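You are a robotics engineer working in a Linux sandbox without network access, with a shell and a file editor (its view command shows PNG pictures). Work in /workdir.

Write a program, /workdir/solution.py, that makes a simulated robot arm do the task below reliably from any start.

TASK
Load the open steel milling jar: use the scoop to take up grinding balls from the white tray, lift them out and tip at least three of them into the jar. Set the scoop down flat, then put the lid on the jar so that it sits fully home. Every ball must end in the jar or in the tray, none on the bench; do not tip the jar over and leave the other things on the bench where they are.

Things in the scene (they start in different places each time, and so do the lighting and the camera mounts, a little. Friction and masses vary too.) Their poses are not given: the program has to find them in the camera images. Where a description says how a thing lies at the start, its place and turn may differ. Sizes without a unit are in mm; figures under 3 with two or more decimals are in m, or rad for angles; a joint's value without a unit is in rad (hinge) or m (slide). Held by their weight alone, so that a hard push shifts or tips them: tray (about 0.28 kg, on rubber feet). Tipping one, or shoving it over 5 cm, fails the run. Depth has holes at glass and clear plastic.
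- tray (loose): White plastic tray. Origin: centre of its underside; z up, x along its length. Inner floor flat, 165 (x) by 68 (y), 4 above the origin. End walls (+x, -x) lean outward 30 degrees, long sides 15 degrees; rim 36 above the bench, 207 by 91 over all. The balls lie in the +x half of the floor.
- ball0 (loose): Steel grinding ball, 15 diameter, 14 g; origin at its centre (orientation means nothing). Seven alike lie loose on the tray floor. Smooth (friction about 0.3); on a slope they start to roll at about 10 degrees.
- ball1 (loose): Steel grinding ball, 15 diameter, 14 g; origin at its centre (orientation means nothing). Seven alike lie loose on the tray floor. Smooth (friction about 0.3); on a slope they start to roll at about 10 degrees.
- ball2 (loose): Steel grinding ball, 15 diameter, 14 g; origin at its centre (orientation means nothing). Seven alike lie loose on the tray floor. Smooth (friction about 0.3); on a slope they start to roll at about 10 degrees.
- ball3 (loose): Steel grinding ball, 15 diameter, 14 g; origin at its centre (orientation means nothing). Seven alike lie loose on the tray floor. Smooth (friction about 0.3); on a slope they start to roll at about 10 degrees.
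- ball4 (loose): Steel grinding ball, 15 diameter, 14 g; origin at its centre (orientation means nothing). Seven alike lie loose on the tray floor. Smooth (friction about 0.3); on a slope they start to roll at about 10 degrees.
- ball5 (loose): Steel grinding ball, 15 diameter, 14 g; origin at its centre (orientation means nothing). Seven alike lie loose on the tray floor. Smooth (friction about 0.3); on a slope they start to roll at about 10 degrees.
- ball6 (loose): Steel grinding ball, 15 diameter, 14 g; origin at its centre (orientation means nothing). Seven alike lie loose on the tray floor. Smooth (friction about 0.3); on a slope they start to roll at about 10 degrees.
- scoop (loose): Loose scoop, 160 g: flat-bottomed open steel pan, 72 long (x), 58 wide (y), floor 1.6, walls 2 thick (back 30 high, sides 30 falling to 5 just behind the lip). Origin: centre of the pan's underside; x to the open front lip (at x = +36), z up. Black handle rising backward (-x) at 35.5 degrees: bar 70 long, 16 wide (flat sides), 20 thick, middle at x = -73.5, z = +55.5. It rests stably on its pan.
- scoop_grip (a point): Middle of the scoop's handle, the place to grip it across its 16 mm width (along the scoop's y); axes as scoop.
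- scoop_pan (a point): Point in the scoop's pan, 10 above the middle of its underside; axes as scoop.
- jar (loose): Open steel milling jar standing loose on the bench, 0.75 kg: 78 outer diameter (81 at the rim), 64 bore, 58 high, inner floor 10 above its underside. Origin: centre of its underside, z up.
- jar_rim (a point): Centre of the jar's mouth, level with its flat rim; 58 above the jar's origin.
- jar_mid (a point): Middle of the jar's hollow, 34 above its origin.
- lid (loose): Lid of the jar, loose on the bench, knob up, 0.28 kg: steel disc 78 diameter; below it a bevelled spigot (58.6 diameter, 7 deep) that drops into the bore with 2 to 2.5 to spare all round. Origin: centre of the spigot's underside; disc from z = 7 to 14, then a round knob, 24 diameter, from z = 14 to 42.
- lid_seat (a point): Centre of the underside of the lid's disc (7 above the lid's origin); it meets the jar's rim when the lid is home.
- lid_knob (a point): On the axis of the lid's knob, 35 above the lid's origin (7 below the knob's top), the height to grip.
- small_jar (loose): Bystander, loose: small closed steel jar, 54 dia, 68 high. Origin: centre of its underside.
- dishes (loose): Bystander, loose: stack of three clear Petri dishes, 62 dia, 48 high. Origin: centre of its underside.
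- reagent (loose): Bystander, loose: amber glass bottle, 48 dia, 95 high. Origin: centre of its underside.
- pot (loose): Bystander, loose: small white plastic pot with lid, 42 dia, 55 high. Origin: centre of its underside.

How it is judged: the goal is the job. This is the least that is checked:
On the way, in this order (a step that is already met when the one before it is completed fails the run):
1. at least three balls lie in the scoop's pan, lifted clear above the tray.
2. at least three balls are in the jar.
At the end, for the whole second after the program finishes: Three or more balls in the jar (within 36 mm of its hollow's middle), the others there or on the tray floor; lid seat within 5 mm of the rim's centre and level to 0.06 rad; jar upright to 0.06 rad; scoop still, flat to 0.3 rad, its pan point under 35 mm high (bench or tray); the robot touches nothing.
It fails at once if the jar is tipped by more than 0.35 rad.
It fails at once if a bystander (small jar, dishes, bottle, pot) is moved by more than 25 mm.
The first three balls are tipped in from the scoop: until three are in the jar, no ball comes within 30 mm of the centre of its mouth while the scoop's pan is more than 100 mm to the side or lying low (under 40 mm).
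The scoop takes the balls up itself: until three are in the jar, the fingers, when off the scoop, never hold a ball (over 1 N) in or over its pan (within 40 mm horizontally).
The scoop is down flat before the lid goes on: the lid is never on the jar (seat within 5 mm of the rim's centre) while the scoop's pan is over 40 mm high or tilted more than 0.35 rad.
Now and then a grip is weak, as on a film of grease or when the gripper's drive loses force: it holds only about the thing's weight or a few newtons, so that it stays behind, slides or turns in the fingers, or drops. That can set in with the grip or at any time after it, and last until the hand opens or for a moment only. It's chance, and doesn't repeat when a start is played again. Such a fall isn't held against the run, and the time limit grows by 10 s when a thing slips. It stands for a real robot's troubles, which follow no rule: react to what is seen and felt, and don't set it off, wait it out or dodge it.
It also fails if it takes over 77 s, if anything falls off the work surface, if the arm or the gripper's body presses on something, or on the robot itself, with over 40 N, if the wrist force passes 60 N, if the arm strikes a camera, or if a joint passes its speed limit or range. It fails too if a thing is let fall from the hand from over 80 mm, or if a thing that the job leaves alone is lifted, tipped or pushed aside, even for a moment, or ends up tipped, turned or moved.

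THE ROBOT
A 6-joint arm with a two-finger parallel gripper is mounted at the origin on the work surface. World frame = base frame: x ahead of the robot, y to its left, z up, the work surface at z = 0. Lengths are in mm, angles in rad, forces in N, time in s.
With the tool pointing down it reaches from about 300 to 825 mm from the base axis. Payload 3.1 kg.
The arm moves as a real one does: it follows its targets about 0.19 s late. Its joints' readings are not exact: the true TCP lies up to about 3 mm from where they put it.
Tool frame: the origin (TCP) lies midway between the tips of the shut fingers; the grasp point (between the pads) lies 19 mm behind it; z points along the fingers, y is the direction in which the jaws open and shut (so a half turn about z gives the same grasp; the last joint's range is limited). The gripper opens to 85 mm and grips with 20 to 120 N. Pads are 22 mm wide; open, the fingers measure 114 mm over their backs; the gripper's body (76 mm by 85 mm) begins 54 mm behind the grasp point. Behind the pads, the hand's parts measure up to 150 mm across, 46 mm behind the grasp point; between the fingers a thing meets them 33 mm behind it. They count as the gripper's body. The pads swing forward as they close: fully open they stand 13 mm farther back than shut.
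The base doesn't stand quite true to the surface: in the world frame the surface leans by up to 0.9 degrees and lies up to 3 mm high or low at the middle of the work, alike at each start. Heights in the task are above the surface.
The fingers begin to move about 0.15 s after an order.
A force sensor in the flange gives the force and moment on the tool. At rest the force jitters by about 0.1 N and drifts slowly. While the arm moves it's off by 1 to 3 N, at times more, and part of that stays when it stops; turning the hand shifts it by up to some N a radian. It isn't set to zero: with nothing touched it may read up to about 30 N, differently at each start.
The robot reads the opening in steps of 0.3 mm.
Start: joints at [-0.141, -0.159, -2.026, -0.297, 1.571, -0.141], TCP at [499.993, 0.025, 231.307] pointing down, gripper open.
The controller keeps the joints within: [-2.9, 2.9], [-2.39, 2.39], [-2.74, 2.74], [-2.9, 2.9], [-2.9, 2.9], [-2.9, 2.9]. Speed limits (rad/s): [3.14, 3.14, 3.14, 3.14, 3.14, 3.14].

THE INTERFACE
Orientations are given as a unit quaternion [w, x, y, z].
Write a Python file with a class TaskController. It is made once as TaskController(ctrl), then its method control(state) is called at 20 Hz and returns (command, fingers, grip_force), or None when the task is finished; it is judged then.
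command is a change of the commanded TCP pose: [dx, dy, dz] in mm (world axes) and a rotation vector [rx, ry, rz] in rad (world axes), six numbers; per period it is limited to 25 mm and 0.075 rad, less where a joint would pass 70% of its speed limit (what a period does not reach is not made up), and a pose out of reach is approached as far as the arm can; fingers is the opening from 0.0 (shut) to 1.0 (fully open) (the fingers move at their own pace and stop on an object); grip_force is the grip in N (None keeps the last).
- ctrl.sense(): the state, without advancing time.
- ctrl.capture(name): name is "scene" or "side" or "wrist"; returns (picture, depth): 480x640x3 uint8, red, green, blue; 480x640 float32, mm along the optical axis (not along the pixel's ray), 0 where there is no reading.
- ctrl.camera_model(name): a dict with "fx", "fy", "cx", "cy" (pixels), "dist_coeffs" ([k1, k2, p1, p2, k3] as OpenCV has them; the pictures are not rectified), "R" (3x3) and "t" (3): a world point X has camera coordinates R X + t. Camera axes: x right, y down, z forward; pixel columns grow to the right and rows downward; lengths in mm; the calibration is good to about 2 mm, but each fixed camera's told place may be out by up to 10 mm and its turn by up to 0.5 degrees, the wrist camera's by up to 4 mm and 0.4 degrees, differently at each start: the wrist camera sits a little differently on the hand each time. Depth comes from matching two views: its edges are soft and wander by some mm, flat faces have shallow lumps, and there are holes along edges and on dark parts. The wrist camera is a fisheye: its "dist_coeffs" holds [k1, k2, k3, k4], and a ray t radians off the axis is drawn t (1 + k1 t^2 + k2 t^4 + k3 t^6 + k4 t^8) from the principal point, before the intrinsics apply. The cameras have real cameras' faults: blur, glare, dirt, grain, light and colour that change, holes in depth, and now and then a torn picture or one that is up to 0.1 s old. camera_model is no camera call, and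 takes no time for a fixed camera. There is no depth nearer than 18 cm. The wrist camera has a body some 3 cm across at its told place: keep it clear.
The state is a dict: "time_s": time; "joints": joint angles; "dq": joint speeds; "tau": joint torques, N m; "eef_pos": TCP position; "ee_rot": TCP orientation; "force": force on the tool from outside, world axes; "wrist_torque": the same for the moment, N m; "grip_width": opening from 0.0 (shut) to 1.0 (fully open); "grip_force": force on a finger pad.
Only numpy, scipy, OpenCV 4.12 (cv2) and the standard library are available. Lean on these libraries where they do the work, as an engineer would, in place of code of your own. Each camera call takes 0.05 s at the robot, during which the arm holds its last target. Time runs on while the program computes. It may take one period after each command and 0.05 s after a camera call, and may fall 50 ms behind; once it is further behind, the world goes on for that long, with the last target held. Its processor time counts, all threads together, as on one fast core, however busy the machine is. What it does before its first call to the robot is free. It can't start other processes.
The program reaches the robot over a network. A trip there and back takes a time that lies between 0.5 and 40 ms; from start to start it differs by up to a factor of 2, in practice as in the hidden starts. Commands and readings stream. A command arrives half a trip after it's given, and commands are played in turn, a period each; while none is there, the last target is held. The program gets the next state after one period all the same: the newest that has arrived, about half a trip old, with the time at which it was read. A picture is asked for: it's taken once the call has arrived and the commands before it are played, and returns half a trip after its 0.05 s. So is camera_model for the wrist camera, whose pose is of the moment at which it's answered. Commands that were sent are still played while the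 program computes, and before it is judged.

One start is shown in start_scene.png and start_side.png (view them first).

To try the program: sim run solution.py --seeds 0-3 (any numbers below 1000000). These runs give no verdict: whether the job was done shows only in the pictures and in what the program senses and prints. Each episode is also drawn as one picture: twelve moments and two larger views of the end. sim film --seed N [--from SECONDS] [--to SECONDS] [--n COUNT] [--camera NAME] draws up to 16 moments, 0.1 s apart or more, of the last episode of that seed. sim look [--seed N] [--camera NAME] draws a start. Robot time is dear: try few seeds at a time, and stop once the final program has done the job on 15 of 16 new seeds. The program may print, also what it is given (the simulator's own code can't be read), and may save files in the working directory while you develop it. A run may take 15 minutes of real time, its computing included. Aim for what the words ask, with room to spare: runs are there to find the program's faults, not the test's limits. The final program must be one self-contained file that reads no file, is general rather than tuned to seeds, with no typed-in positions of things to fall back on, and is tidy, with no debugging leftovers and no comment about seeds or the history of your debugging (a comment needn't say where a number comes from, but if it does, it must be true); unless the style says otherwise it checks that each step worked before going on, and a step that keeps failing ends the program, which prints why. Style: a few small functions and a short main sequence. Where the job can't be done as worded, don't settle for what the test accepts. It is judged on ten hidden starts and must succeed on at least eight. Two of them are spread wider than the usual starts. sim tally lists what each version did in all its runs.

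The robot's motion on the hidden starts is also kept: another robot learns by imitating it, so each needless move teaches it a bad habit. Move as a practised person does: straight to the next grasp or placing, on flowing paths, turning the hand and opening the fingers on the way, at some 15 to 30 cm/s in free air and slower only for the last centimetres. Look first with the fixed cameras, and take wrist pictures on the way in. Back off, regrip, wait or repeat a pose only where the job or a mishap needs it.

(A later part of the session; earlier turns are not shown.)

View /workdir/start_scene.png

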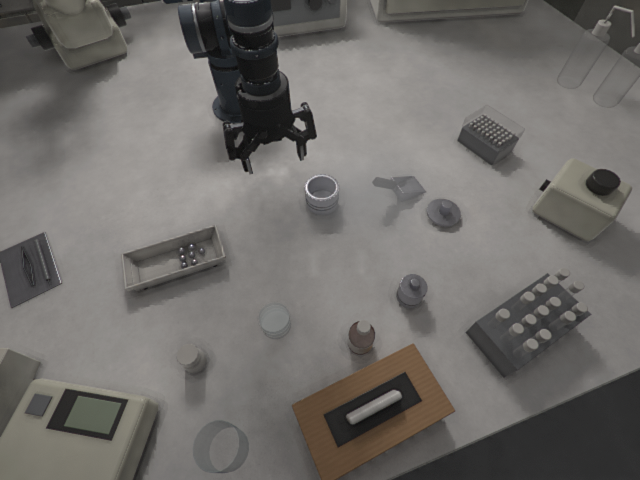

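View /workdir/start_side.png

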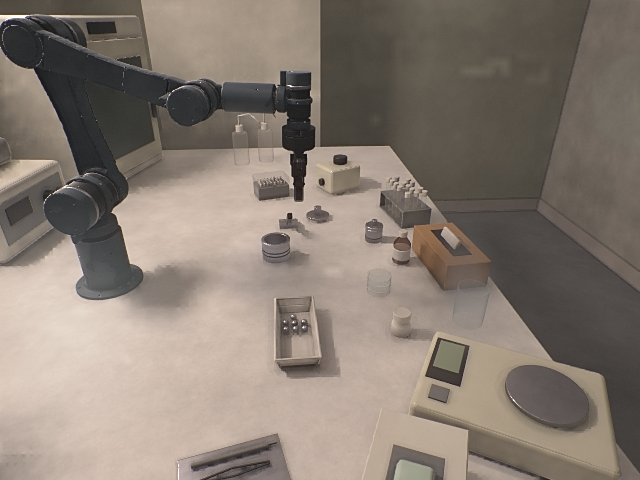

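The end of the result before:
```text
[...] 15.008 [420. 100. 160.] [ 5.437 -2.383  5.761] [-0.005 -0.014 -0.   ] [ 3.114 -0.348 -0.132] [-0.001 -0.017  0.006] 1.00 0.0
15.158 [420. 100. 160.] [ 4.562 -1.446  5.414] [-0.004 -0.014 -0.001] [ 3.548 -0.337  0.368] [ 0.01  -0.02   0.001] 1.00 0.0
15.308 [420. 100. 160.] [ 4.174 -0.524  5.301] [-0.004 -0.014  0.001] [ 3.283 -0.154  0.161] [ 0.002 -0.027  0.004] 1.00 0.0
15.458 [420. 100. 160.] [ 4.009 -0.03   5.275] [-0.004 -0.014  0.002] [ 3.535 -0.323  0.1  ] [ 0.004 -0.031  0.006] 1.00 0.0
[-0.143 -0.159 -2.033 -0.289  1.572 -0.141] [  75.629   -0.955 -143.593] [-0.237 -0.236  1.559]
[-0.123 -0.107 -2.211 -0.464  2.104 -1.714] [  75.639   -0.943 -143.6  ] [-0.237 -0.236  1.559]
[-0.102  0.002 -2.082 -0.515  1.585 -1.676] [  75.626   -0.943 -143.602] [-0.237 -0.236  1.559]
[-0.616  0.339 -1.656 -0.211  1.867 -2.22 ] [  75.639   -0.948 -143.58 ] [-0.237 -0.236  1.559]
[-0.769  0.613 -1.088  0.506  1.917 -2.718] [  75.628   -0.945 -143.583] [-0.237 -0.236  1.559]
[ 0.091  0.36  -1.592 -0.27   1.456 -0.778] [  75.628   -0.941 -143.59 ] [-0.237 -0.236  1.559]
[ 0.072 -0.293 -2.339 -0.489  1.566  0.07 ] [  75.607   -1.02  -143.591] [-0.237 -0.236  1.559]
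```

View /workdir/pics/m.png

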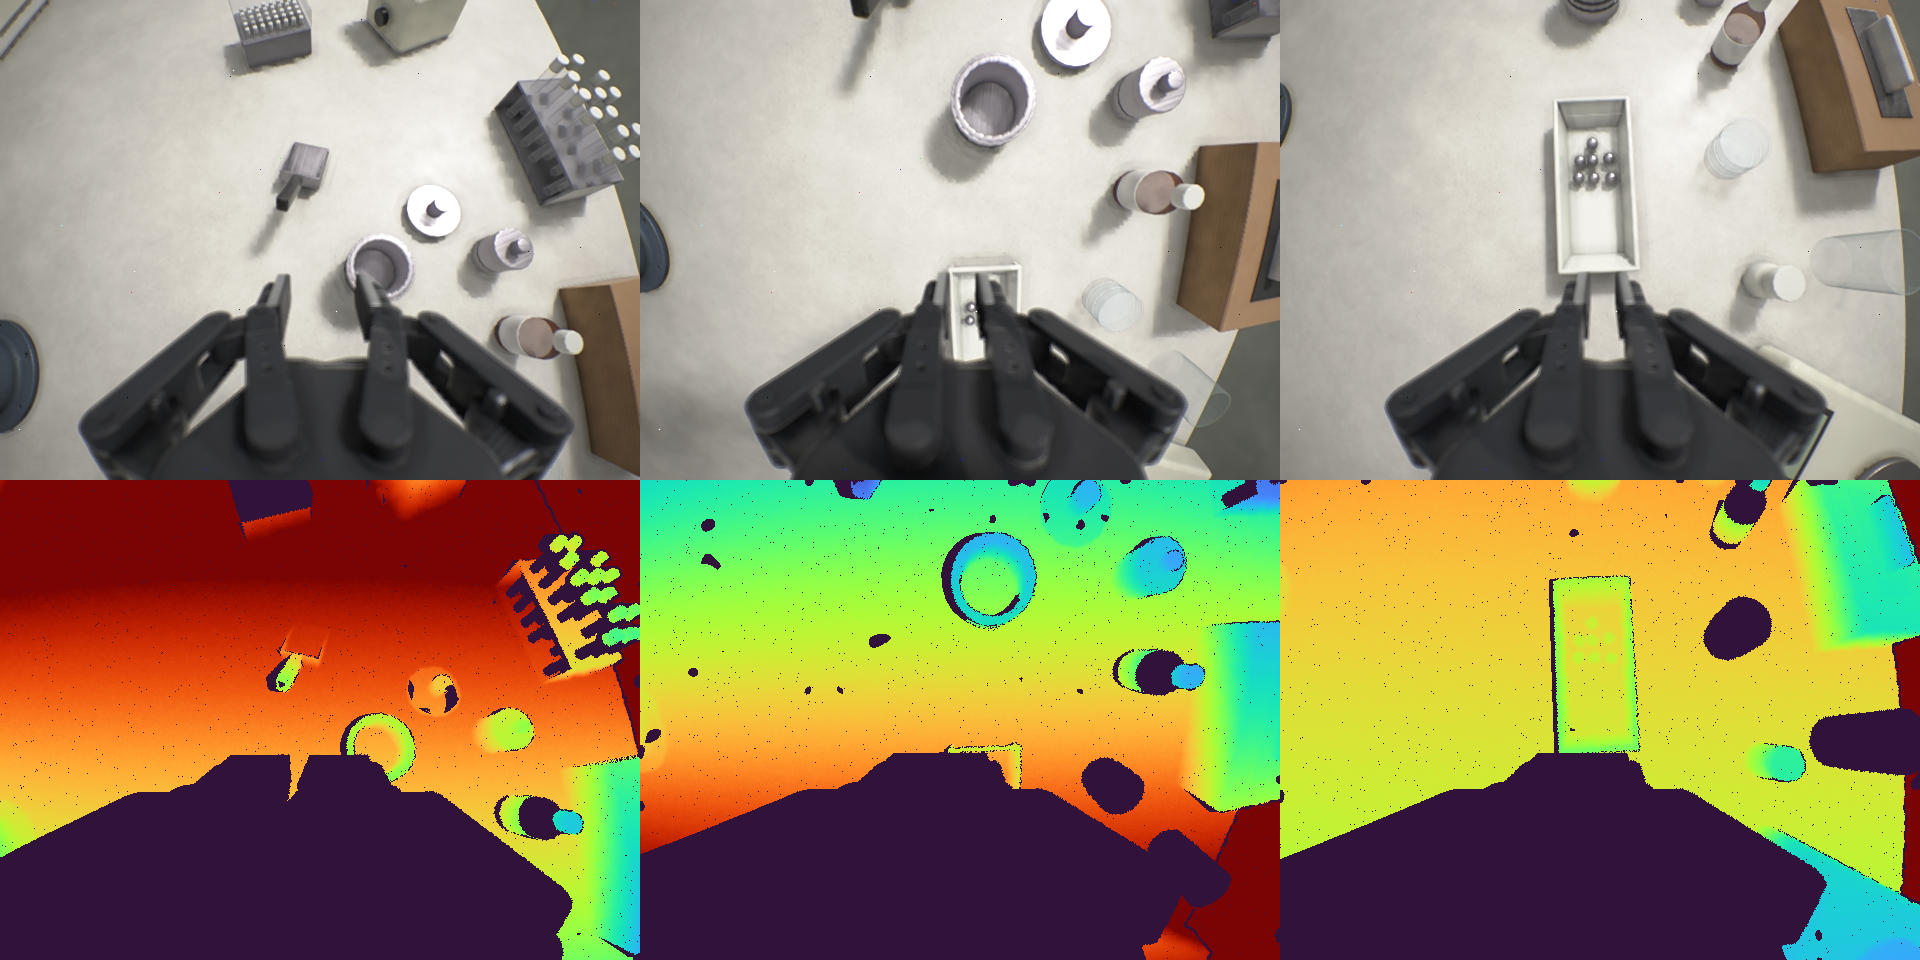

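```bash
cd /workdir; cat > dev/kin.py <<'E'
import pickle,numpy as np
from scipy.spatial.transform import Rotation as Ro
from scipy.optimize import least_squares
np.set_printoptions(precision=3,suppress=True,linewidth=200)
def fk(q,p):
    d1,a0,a2,a3,a4,off,L,b3=p
    r=lambda a,t:Ro.from_euler(a,t).as_matrix()
    R=r('z',q[0]); x=R@[a0,off,d1]
    R=R@r('y',q[1]); x=x+R@[0,0,a2]
    R=R@r('y',-q[2]); x=x+R@[b3,0,a3]
    R=R@r('y',q[3]); x=x+R@[0,0,a4]
    R=R@r('z',np.pi/2-q[4]) if S5 else R@r('z',q[4]-np.pi/2)
    R=R@r('y',np.pi/2)@r('z',np.pi+q[5]); x=x+R@[0,0,L]
    return x,R
S5=1
if __name__=='__main__':
  log,pics=pickle.load(open('data/move.pkl','rb'))
  S=[l[0] for l in log[::5]]
  for S5 in (0,1):
    res=lambda p:np.concatenate([fk(s['joints'],p)[0]-s['eef_pos'] for s in S])
    f=least_squares(res,[200,0,400,350,200,70,280,0]); print(S5,f.x,np.abs(f.fun).max(), max((Ro.from_matrix(fk(s['joints'],f.x)[1]).inv()*Ro.from_quat(s['ee_rot'],scalar_first=True)).magnitude() for s in S))
E
python3 dev/kin.py
cat > dev/c.py <<'E'
import pickle,numpy as np,cv2,glob
def cloud(dep,m,n='wrist'):
    u,v=np.meshgrid(np.arange(640.),np.arange(480.))
    K=np.array([[m['fx'],0,m['cx']],[0,m['fy'],m['cy']],[0,0,1]])
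    p=np.stack([u,v],-1).reshape(-1,1,2)
    r=cv2.fisheye.undistortPoints(p,K,m['dist_coeffs']) if n=='wrist' else cv2.undistortPoints(p,K,m['dist_coeffs'])
    r=np.concatenate([r.reshape(480,640,2),np.ones((480,640,1))],-1)
    return (r*dep[...,None]-m['t'])@m['R']
if __name__=='__main__':
  log,pics=pickle.load(open('data/move.pkl','rb'))
  out=[]
  for st,(im,dep),m in pics:
    P=cloud(dep,m)[dep>0]; Q=P[(abs(P[:,0]-550)<250)&(abs(P[:,1])<300)&(abs(P[:,2])<15)]
    for t in (8,4,2,1.5):
        A=np.c_[Q[:,:2]-[550,0],np.ones(len(Q))]; c=np.linalg.lstsq(A,Q[:,2],rcond=None)[0]; r=Q[:,2]-A@c; Q=Q[abs(r)<t]
    print(c,r.std())
    h=P[:,2]-np.c_[P[:,:2]-[550,0],np.ones(len(P))]@c
    o=np.argsort(h); P=P[o];h=h[o]
    g=np.zeros((400,640,3),np.uint8); i=(P[:,0]-350).astype(int); j=(P[:,1]+320).astype(int); k=(i>=0)&(i<400)&(j>=0)&(j<640)
    g[i[k],j[k]]=cv2.applyColorMap(np.clip((h[k]+4)*25,0,255).astype(np.uint8)[:,None],cv2.COLORMAP_TURBO)[:,0]; out.append(g)
  cv2.imwrite('pics/m.png',np.vstack([np.hstack(out[:3]),np.hstack(out[3:6])]))
E
python3 dev/c.py
python3 -c "
import cv2,pickle,numpy as np
log,pics=pickle.load(open('data/move.pkl','rb'))
a=pics[1][1][0][130:230,250:350,::-1];b=pics[6][1][0][...,::-1]
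cv2.imwrite('pics/z.png',np.hstack([cv2.resize(a,(480,480),interpolation=cv2.INTER_CUBIC),b,pics[5][1][0][...,::-1]]))"
```

View /workdir/pics/m.png

View /workdir/pics/z.png

```text
0 [234.23   0.   338.05 356.35 207.65  70.29 232.51   0.  ] 3.524291969370097e-12 2.7114770184179387e-13
1 [-226.528   26.496  171.629  270.715  135.463   83.935 -152.055 -236.708] 54.473594946581784 1.0668640705546097
[ 1.39391522e-03 -4.92066585e-03  4.23073098e+00] 0.8270234489227051
[ 2.97749643e-03 -8.69105118e-03  4.10595393e+00] 0.7779948823122707
[ 8.45926523e-04 -8.67919006e-03  4.04845663e+00] 0.7674264141657631
[ 1.34803355e-03 -1.16410062e-02  2.52889627e+00] 0.7234945508775544
[ 0.00263056 -0.01215417  1.31543834] 0.771786770559752
[-3.27916709e-04 -5.43794677e-03  3.62048787e+00] 0.7646674056931814
[ 1.45374712e-03 -3.69913016e-03  3.99501986e+00] 0.7680018057306655
```

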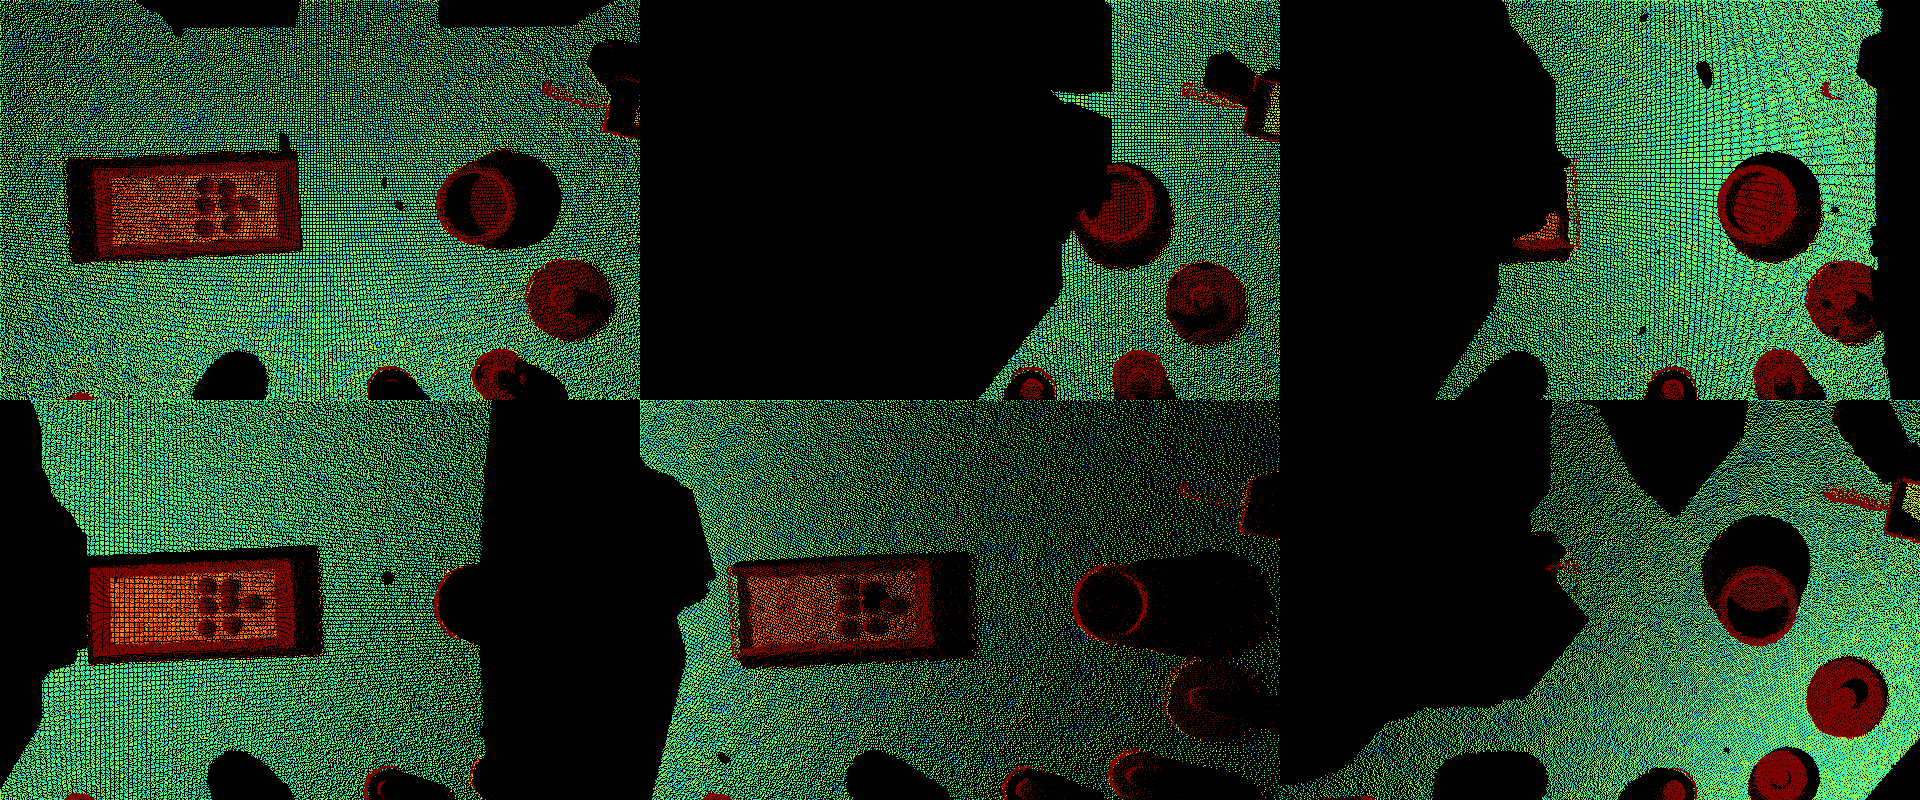

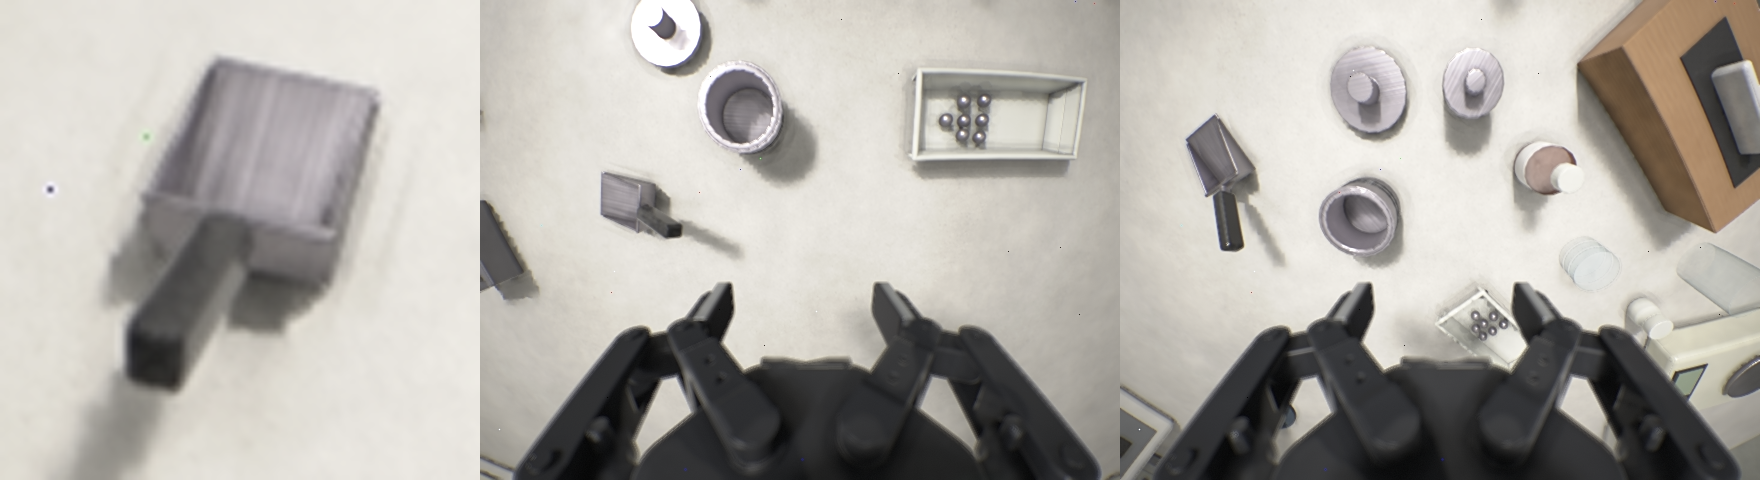

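```bash
cd /workdir; cat > dev/grab.py <<'E'
import numpy as np, pickle, time, os
class TaskController:
    def __init__(s, ctrl):
        s.c=ctrl
    def control(s, st):
        d={'st':st}
        for n in ('scene','side','wrist'):
            d[n]=[s.c.capture(n)]
            d[n+'_m']=s.c.camera_model(n)
        nm='/workdir/data/gx%d.pkl'%os.getpid()
        pickle.dump(d,open(nm,'wb')); print(nm)
        return None
E
sim run dev/grab.py --seeds 8-31 | grep -E "seed|pkl" | paste - - | awk '{print $2,$NF}' | tr -d ':' | while read s f; do mv $f data/s$(printf %03d $s).pkl; done
cd data; mv g2_875.pkl s000.pkl; mv g3_876.pkl s001.pkl; mv g1_874.pkl s002.pkl; mv g0_873.pkl s003.pkl; mv g5_2818.pkl s004.pkl; mv g4_2821.pkl s005.pkl; mv g6_2824.pkl s006.pkl; mv g7_2827.pkl s007.pkl; ls; cd ..
cat > dev/per.py <<'E'
import cv2, numpy as np
from scipy import fft, ndimage
from scipy.optimize import least_squares
from scipy.spatial.transform import Rotation
DEG=np.pi/180
def pose(p=(0, 0, 0), yaw=0.0, pitch=0.0, roll=0.0):
    T = np.eye(4)
    T[:3, :3] = Rotation.from_euler("ZYX", [yaw, pitch, roll]).as_matrix()
    T[:3, 3] = p
    return T
def local(T, points): return (points - T[:3, 3]) @ T[:3, :3]
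def solid(*sides):
    d = np.array(sides)
    return np.sqrt((np.maximum(d, 0) ** 2).sum(0)) + np.minimum(d.max(0), 0)
def jar_shape(p):
    r, z = np.hypot(p[:, 0], p[:, 1]), p[:, 2]
    return np.minimum.reduce([solid(abs(r - 35.5) - 3.5, z - 58, -z), solid(abs(r - 36.25) - 4.25, abs(z - 55) - 3), solid(r - 39, abs(z - 5) - 5)])
def lid_shape(p):
    r, z = np.hypot(p[:, 0], p[:, 1]), p[:, 2]
    return np.minimum(solid(r - 39, abs(z - 10.5) - 3.5), solid(r - 12, abs(z - 28) - 14))
def tray_shape(p):
    x, y, z = abs(p[:, 0]), abs(p[:, 1]), p[:, 2]
    wall = np.maximum((x - 82.5) * np.cos(30 * DEG) - (z - 4) * np.sin(30 * DEG), (y - 34) * np.cos(15 * DEG) - (z - 4) * np.sin(15 * DEG))
    return np.minimum(solid(abs(wall - 1.25) - 1.25, z - 36, -z), solid(wall - 2.5, abs(z - 2) - 2))
HANDLE=pose((-73.5,0,55.5),pitch=35.5*DEG)
def scoop_shape(p):
    x, y, z = p[:, 0], abs(p[:, 1]), p[:, 2]
    h = local(HANDLE, p)
    return np.minimum.reduce([solid(abs(x) - 36, y - 29, abs(z - .8) - .8), solid(abs(x + 35) - 1, y - 29, abs(z - 15) - 15),
        solid(abs(x) - 36, abs(y - 28) - 1, -z, np.maximum(z - 30, (z - 5 + (x - 34) * .37) * .94)), solid(abs(h[:, 0]) - 35, y - 8, abs(h[:, 2]) - 10)])
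def fit(shape, T, points, free=(0, 1, 2, 5), scales=(4., 1.)):
    def moved(v):
        d = np.zeros(6); d[list(free)] = v
        D = np.eye(4); D[:3, :3] = Rotation.from_rotvec(d[3:] / 50).as_matrix(); D[:3, 3] = d[:3]
        return T @ D
    for s in scales:
        near = points[shape(local(T, points)) < 3 * s + 1]
        near = near[::max(1, len(near) // 1200)]
        f = least_squares(lambda v: shape(local(moved(v), near)), np.zeros(len(free)), loss="cauchy", f_scale=s, diff_step=None, xtol=1e-2, ftol=1e-3, max_nfev=12)
        T = moved(f.x)
    return T, np.mean(abs(f.fun) < 1.5), len(near)
def bench(P):
    Q = P[(abs(P[:, 2]) < 25)&(np.hypot(P[:,0],P[:,1])<825)&(P[:,0]>200)][::15]
    c = np.array([0, 0, np.median(Q[:, 2])]); A = np.c_[Q[:, :2], np.ones(len(Q))]
    for t in (10, 5, 3, 2):
        k = abs(Q[:, 2] - A @ c) < t
        c = np.linalg.lstsq(A[k], Q[k, 2], rcond=None)[0]
    return pose((0, 0, c[2]), pitch=-c[0], roll=c[1])
CELL=4.; ORG=np.array([200.,-500.]); GRID=(160,250)
def height_map(P):
    i = np.round((P[:, :2] - ORG) / CELL).astype(int)
    k = (i >= 0).all(1) & (i < GRID).all(1) & (P[:,2]<130)& (P[:,2]>-20)
    H = np.full(GRID, -99, np.float32)
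    np.maximum.at(H, (i[k, 0], i[k, 1]), P[k, 2].astype(np.float32))
    return H
def templates(shape, yaws):
    g = np.arange(-120, 121, 2.); z = np.arange(0, 90, 2.)
    pts = np.stack(np.meshgrid(g, g, z, indexing='ij'), -1)
    top = np.where(shape(pts.reshape(-1, 3)).reshape(pts.shape[:3]) < 1, z, 0).max(2).astype(np.float32)
    out = []
    for yaw in yaws:
        t = ndimage.maximum_filter(ndimage.rotate(top, yaw / DEG, reshape=False, order=0), 2)[::2, ::2]
        m = ndimage.binary_dilation(t > 0, iterations=3)
        t = cv2.GaussianBlur(t, (0, 0), 1)
        k = np.zeros((3,) + GRID, np.float32); k[:, :61, :61] = [m, -2 * t, t * t]
        out.append(np.conj(fft.rfft2(np.roll(k, (-30, -30), (1, 2)))) / (t * t).sum())
    return np.array(out), yaws
def search(H, tp):
    w = (H > -50).astype(np.float32)
    h = cv2.GaussianBlur(H * w, (0, 0), 1) / np.maximum(cv2.GaussianBlur(w, (0, 0), 1), 1e-3)
    F = fft.rfft2(np.array([w * h * h, w * h, w + .6 * (1 - w)]))
    return fft.irfft2((tp[0] * F).sum(1), GRID)
SH=dict(tray=(tray_shape,np.arange(0,180,6)*DEG),jar=(jar_shape,[0.]),lid=(lid_shape,[0.]),scoop=(scoop_shape,np.arange(0,360,10)*DEG))
E
cat > dev/t1.py <<'E'
import sys,time,glob,pickle; sys.path.insert(0,'dev')
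from per import *; from c import cloud
np.set_printoptions(precision=1,suppress=True,linewidth=200)
TP={k:templates(*v) for k,v in SH.items()}
ims=[];R=[]
for f in sorted(glob.glob('data/s0*.pkl')):
    d=pickle.load(open(f,'rb')); C={}
    for n in ('scene','side','wrist'):
        P=cloud(d[n][0][1],d[n+'_m'],n)[d[n][0][1]>0]; B=bench(P); C[n]=local(B,P)
    Hs,Hw=height_map(C['scene']),height_map(C['wrist'])
    s=f[6:9]; row={}
    for tag,H in (('M',np.where(Hw>-50,Hw,Hs)),('S',Hs)):
      for k in SH:
        c=search(H,TP[k]); a,i,j=np.unravel_index(c.argmin(),c.shape); m=c.min(0); b=m[i,j]; m[max(0,i-15):i+15,max(0,j-15):j+15]=9
        T=pose((*(ORG+CELL*np.array([i,j])),0),SH[k][1][a])
        if tag=='M':
            P=C['wrist']; P=P[(P[:,2]>3)&(np.linalg.norm(P-T[:3,3],axis=1)<130)]
            t=time.time(); T2,q,n=fit(SH[k][0],T,P,(0,1,2,5) if k in('tray','scoop') else (0,1,2)); t=time.time()-t
            y=np.arctan2(T2[1,0],T2[0,0])/DEG; row[k]=np.r_[T2[:3,3],y]
            s+=' | %s %.2f/%.2f %s q%.2f %dms'%(k,b,m.min(),row[k],q,t*1e3)
        else: s+=' %s %.2f/%.2f d%.0f'%(k[0],b,m.min(),np.linalg.norm(T[:2,3]-row[k][:2]))
    print(s); R.append(row)
    ims.append(cv2.applyColorMap(np.clip((np.where(Hw>-50,Hw,Hs)+8)*2.4,0,255).astype(np.uint8),cv2.COLORMAP_TURBO))
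pickle.dump(R,open('data/lay.pkl','wb'))
cv2.imwrite('pics/m.png',cv2.resize(np.vstack([np.hstack(ims[i:i+4]) for i in range(0,32,4)]),None,fx=1.6,fy=1.6,interpolation=0))
E
OMP_NUM_THREADS=1 python3 dev/t1.py
```

View /workdir/pics/m.png

```text
move.pkl
s000.pkl
s001.pkl
s002.pkl
s003.pkl
s004.pkl
s005.pkl
s006.pkl
s007.pkl
s008.pkl
s009.pkl
s010.pkl
s011.pkl
s012.pkl
s013.pkl
s014.pkl
s015.pkl
s016.pkl
s017.pkl
s018.pkl
s019.pkl
s020.pkl
s021.pkl
s022.pkl
s023.pkl
s024.pkl
s025.pkl
s026.pkl
s027.pkl
s028.pkl
s029.pkl
s030.pkl
s031.pkl
000 | tray 0.14/0.56 [ 513.  -256.2    0.7   76.7] q0.92 18ms | jar 0.08/0.41 [602.6  45.    0.    0. ] q0.91 9ms | lid 0.04/0.44 [439.2 238.5  -0.1   0. ] q0.88 5ms | scoop 0.07/0.17 [602.6 305.9   0.5  85.8] q0.85 14ms t 0.22/0.59 d10 j 0.17/0.45 d7 l 0.09/0.41 d4 s 0.13/0.22 d7
001 | tray 0.16/0.59 [ 473.6 -259.3    0.6  103.1] q0.91 10ms | jar 0.10/0.41 [655.9 171.8  -0.    0. ] q0.93 5ms | lid 0.04/0.44 [579.4 323.3   0.1   0. ] q0.86 4ms | scoop 0.12/0.22 [462.1 340.9   0.7  77. ] q0.87 13ms t 0.19/0.60 d5 j 0.20/0.42 d4 l 0.09/0.40 d6 s 0.15/0.24 d4
002 | tray 0.10/0.53 [ 621.8 -162.4    0.7   78.3] q0.93 14ms | jar 0.23/0.42 [514.   96.2   0.2   0. ] q0.92 7ms | lid 0.09/0.42 [345.2 375.3  -0.    0. ] q0.84 4ms | scoop 0.10/0.23 [619.7 311.9   0.4 103. ] q0.91 11ms t 0.17/0.55 d12 j 0.21/0.44 d8 l 0.13/0.40 d10 s 0.11/0.26 d8
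003 | tray 0.12/0.57 [ 557.9 -124.8    0.6   92.5] q0.93 9ms | jar 0.13/0.43 [554.1 156.3  -0.1   0. ] q0.94 6ms | lid 0.02/0.41 [648.3 244.2   0.    0. ] q0.87 4ms | scoop 0.13/0.21 [461.8 324.1   0.5  76. ] q0.86 11ms t 0.19/0.60 d6 j 0.20/0.40 d2 l 0.05/0.37 d4 s 0.13/0.20 d6
004 | tray 0.12/0.57 [ 660.9 -233.     0.6   78.3] q0.92 10ms | jar 0.20/0.41 [451.8  48.    0.1   0. ] q0.91 6ms | lid 0.03/0.43 [603.9 254.9   0.    0. ] q0.88 6ms | scoop 0.11/0.18 [470.2 301.6   0.8  95. ] q0.87 11ms t 0.13/0.51 d13 j 0.21/0.45 d8 l 0.06/0.37 d8 s 0.17/0.24 d14
005 | tray 0.10/0.58 [527.4 -48.4   0.6  83.9] q0.93 10ms | jar 0.09/0.41 [696.  172.2  -0.1   0. ] q0.92 5ms | lid 0.04/0.47 [485.5 399.3  -0.2   0. ] q0.87 4ms | scoop 0.08/0.17 [619.3 289.8  -0.   72.8] q0.83 13ms t 0.16/0.59 d8 j 0.18/0.40 d8 l 0.09/0.41 d6 s 0.13/0.21 d2
006 | tray 0.16/0.58 [ 461.  -193.2    0.7   86.7] q0.92 24ms | jar 0.14/0.41 [467.3 -14.1   0.1   0. ] q0.91 11ms | lid 0.15/0.44 [365.5 256.8  -0.2   0. ] q0.88 8ms | scoop 0.08/0.15 [612.6 314.6   0.4  83.9] q0.85 25ms t 0.23/0.63 d2 j 0.20/0.43 d2 l 0.15/0.41 d4 s 0.09/0.19 d7
007 | tray 0.12/0.55 [ 513.6 -243.4    0.7   82.7] q0.91 16ms | jar 0.14/0.41 [505.2 -11.4   0.1   0. ] q0.89 9ms | lid 0.04/0.38 [568.8 397.4  -0.    0. ] q0.87 8ms | scoop 0.11/0.21 [477.1 316.7   0.   81.4] q0.88 21ms t 0.18/0.60 d14 j 0.17/0.43 d6 l 0.08/0.42 d2 s 0.11/0.24 d7
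008 | tray 0.18/0.60 [ 456.  -246.1    0.6   98.3] q0.89 10ms | jar 0.12/0.40 [448.3  98.5   0.1   0. ] q0.91 6ms | lid 0.04/0.45 [505.5 303.9  -0.    0. ] q0.88 5ms | scoop 0.04/0.17 [604.7 286.9   0.6  79.7] q0.88 10ms t 0.24/0.60 d7 j 0.22/0.44 d8 l 0.10/0.42 d8 s 0.11/0.20 d11
009 | tray 0.24/0.63 [ 438.1 -260.7    0.5   98.2] q0.91 10ms | jar 0.15/0.40 [602.6 114.7  -0.2   0. ] q0.92 6ms | lid 0.08/0.39 [422.  344.   -0.2   0. ] q0.83 4ms | scoop 0.09/0.29 [616.  306.3  -0.   94.2] q0.84 12ms t 0.27/0.64 d15 j 0.20/0.44 d12 l 0.13/0.39 d7 s 0.13/0.30 d19
010 | tray 0.16/0.57 [ 637.9 -221.7    0.7   80.5] q0.91 9ms | jar 0.10/0.40 [582.2  81.1  -0.1   0. ] q0.91 7ms | lid 0.08/0.42 [412.5 413.6  -0.3   0. ] q0.87 5ms | scoop 0.08/0.31 [623.7 302.5   0.7  82.3] q0.85 12ms t 0.17/0.57 d3 j 0.19/0.43 d3 l 0.27/0.41 d10 s 0.12/0.31 d10
011 | tray 0.11/0.56 [ 580.3 -181.1    0.6   76.8] q0.92 9ms | jar 0.19/0.41 [455.5 -25.7  -0.1   0. ] q0.90 7ms | lid 0.02/0.46 [621.2 267.4   0.    0. ] q0.87 6ms | scoop 0.11/0.20 [483.4 292.9   0.6  82.2] q0.88 13ms t 0.18/0.57 d14 j 0.20/0.41 d8 l 0.05/0.36 d6 s 0.17/0.26 d1
012 | tray 0.14/0.56 [505.7 -70.6   0.6  80.7] q0.93 10ms | jar 0.03/0.41 [704. -14.  -0.   0.] q0.91 5ms | lid 0.03/0.45 [626.4 268.4  -0.    0. ] q0.88 5ms | scoop 0.10/0.21 [475.4 300.4   0.3  95. ] q0.82 12ms t 0.19/0.59 d6 j 0.10/0.42 d4 l 0.07/0.39 d2 s 0.14/0.23 d11
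013 | tray 0.07/0.54 [ 561.4 -114.7    0.5   83.3] q0.94 10ms | jar 0.20/0.42 [495.  141.2  -0.1   0. ] q0.93 7ms | lid 0.05/0.44 [505.  278.3   0.1   0. ] q0.88 5ms | scoop 0.10/0.19 [624.1 294.3   0.2  92.4] q0.86 11ms t 0.18/0.56 d10 j 0.21/0.43 d10 l 0.10/0.41 d8 s 0.12/0.29 d10
014 | tray 0.09/0.56 [668.5 -83.2   0.6 100.4] q0.91 11ms | jar 0.13/0.42 [536.3 -33.7  -0.2   0. ] q0.90 7ms | lid 0.06/0.46 [586.9 298.7  -0.    0. ] q0.85 6ms | scoop 0.10/0.17 [465.  288.3   1.   98.3] q0.79 15ms t 0.14/0.55 d11 j 0.20/0.40 d10 l 0.13/0.43 d9 s 0.12/0.22 d15
015 | tray 0.14/0.57 [ 468.7 -206.     0.6   77.1] q0.93 9ms | jar 0.05/0.41 [662.7  48.4   0.1   0. ] q0.93 6ms | lid 0.05/0.45 [542.8 454.4  -0.    0. ] q0.85 5ms | scoop 0.07/0.19 [603.1 286.4   0.8  96.7] q0.88 12ms t 0.19/0.61 d9 j 0.14/0.44 d8 l 0.11/0.43 d7 s 0.13/0.20 d5
016 | tray 0.12/0.54 [ 571.1 -259.8    0.5   86. ] q0.93 11ms | jar 0.12/0.42 [571.9  57.5  -0.    0. ] q0.91 6ms | lid 0.08/0.45 [583.4 347.1  -0.1   0. ] q0.86 5ms | scoop 0.09/0.19 [478.9 318.    0.8  97.5] q0.84 10ms t 0.18/0.58 d5 j 0.18/0.40 d7 l 0.10/0.42 d7 s 0.20/0.27 d10
017 | tray 0.19/0.59 [ 436.8 -239.6    0.6   86. ] q0.88 12ms | jar 0.09/0.40 [520.4 -32.5  -0.2   0. ] q0.90 7ms | lid 0.08/0.43 [487.2 332.6  -0.1   0. ] q0.86 4ms | scoop 0.07/0.19 [621.8 279.3   0.2 107. ] q0.86 14ms t 0.23/0.59 d5 j 0.18/0.44 d4 l 0.15/0.43 d5 s 0.14/0.23 d7
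018 | tray 0.10/0.55 [ 481.1 -221.4    0.6   78.1] q0.92 16ms | jar 0.13/0.41 [548.5  86.6   0.    0. ] q0.94 8ms | lid 0.07/0.43 [393.9 258.1   0.2   0. ] q0.86 7ms | scoop 0.08/0.20 [612.2 313.9  -0.1 103.5] q0.84 10ms t 0.20/0.59 d5 j 0.17/0.43 d6 l 0.11/0.42 d6 s 0.10/0.23 d10
019 | tray 0.10/0.53 [ 531.9 -257.8    0.6   77.5] q0.91 8ms | jar 0.06/0.43 [584.8 -21.3  -0.1   0. ] q0.91 10ms | lid 0.04/0.43 [475.6 243.3  -0.    0. ] q0.89 5ms | scoop 0.09/0.18 [607.2 310.7   0.4  76.3] q0.80 11ms t 0.17/0.57 d12 j 0.19/0.46 d9 l 0.10/0.42 d12 s 0.12/0.22 d2
020 | tray 0.14/0.61 [ 471.1 -153.6    0.7   90.9] q0.89 7ms | jar 0.07/0.42 [651.3  98.7  -0.2   0. ] q0.92 7ms | lid 0.03/0.45 [454.  259.3  -0.2   0. ] q0.85 5ms | scoop 0.07/0.29 [607.5 299.4  -0.2  86.8] q0.80 9ms t 0.20/0.59 d8 j 0.16/0.41 d3 l 0.09/0.41 d4 s 0.13/0.31 d4
021 | tray 0.10/0.56 [ 571.6 -208.6    0.6   78.7] q0.92 9ms | jar 0.18/0.42 [430.3 -26.    0.    0. ] q0.92 6ms | lid 0.05/0.46 [436.1 389.3   0.1   0. ] q0.87 4ms | scoop 0.06/0.15 [623.7 292.8   0.4  78.8] q0.82 10ms t 0.18/0.57 d12 j 0.24/0.41 d7 l 0.12/0.42 d1 s 0.12/0.20 d5
022 | tray 0.18/0.59 [ 473.6 -166.     0.6   95.2] q0.89 9ms | jar 0.21/0.40 [561.2 119.6  -0.3   0. ] q0.89 7ms | lid 0.06/0.30 [476.2 249.5  -0.2   0. ] q0.87 5ms | scoop 0.07/0.30 [602.  301.1   0.8  88. ] q0.85 12ms t 0.18/0.59 d18 j 0.18/0.41 d16 l 0.08/0.40 d10 s 0.11/0.33 d18
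023 | tray 0.12/0.54 [ 607.3 -243.1    0.6   79. ] q0.92 9ms | jar 0.17/0.40 [595.9 115.3  -0.    0. ] q0.93 4ms | lid 0.05/0.44 [441.4 264.9   0.2   0. ] q0.87 5ms | scoop 0.10/0.31 [619.1 311.3   0.8 105.4] q0.87 14ms t 0.17/0.59 d12 j 0.19/0.45 d9 l 0.11/0.36 d9 s 0.13/0.30 d17
024 | tray 0.09/0.54 [ 565.4 -230.6    0.6   90.6] q0.92 8ms | jar 0.14/0.43 [513.3  35.7  -0.3   0. ] q0.90 6ms | lid 0.04/0.43 [416.9 383.8  -0.1   0. ] q0.87 3ms | scoop 0.08/0.18 [612.9 316.7   0.2  94.2] q0.82 10ms t 0.17/0.59 d13 j 0.21/0.42 d10 l 0.11/0.41 d5 s 0.12/0.19 d6
025 | tray 0.20/0.59 [ 531.9 -266.     0.7   86.6] q0.91 10ms | jar 0.07/0.42 [539.1  43.8  -0.1   0. ] q0.91 6ms | lid 0.06/0.47 [391.7 257.7  -0.1   0. ] q0.87 4ms | scoop 0.05/0.19 [620.3 310.8   0.2  97.7] q0.85 12ms t 0.23/0.60 d16 j 0.19/0.43 d11 l 0.10/0.38 d7 s 0.12/0.19 d8
026 | tray 0.12/0.55 [455.8 -73.    0.5  96.2] q0.92 9ms | jar 0.20/0.41 [534.7  91.9   0.    0. ] q0.93 7ms | lid 0.07/0.45 [603.7 382.1   0.1   0. ] q0.86 5ms | scoop 0.10/0.26 [477.2 302.5   0.1  86.1] q0.85 11ms t 0.19/0.58 d6 j 0.19/0.42 d9 l 0.09/0.41 d11 s 0.12/0.28 d14
027 | tray 0.09/0.54 [ 516.8 -140.6    0.5   85.1] q0.93 10ms | jar 0.17/0.42 [461.7  53.6   0.    0. ] q0.91 6ms | lid 0.07/0.45 [614.2 366.4   0.    0. ] q0.85 6ms | scoop 0.08/0.32 [490.1 286.3   0.3  84.8] q0.84 12ms t 0.28/0.61 d9 j 0.21/0.46 d11 l 0.08/0.36 d8 s 0.14/0.26 d17
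028 | tray 0.10/0.54 [561.7 -34.1   0.6  77. ] q0.93 8ms | jar 0.26/0.41 [680.1 161.9  -0.1   0. ] q0.92 6ms | lid 0.04/0.46 [587.5 241.3  -0.    0. ] q0.87 5ms | scoop 0.09/0.18 [493.3 338.2   1.1 106.1] q0.81 12ms t 0.18/0.54 d14 j 0.13/0.42 d13 l 0.09/0.40 d13 s 0.16/0.28 d19
029 | tray 0.09/0.56 [605.3 -50.4   0.6  83.9] q0.92 10ms | jar 0.10/0.42 [494.7  30.3  -0.1   0. ] q0.88 7ms | lid 0.03/0.46 [541.3 191.5  -0.1   0. ] q0.88 5ms | scoop 0.10/0.21 [464.4 301.3  -0.   92.6] q0.83 11ms t 0.17/0.58 d6 j 0.16/0.40 d8 l 0.06/0.43 d10 s 0.16/0.23 d12
030 | tray 0.19/0.61 [ 431.1 -188.7    0.6   93. ] q0.91 10ms | jar 0.11/0.44 [518.7  63.2  -0.1   0. ] q0.90 8ms | lid 0.04/0.40 [500.5 244.    0.    0. ] q0.87 5ms | scoop 0.08/0.16 [614.3 284.6  -0.5  87.1] q0.80 16ms t 0.24/0.61 d3 j 0.20/0.42 d5 l 0.09/0.40 d5 s 0.10/0.20 d8
031 | tray 0.09/0.55 [ 639.6 -200.3    0.7   89.4] q0.94 10ms | jar 0.13/0.41 [690.6 117.6   0.1   0. ] q0.93 7ms | lid 0.03/0.43 [644.1 250.9   0.1   0. ] q0.86 5ms | scoop 0.10/0.17 [484.4 319.3   0.6  95.7] q0.83 10ms t 0.18/0.57 d12 j 0.15/0.44 d7 l 0.08/0.41 d8 s 0.15/0.27 d13
```

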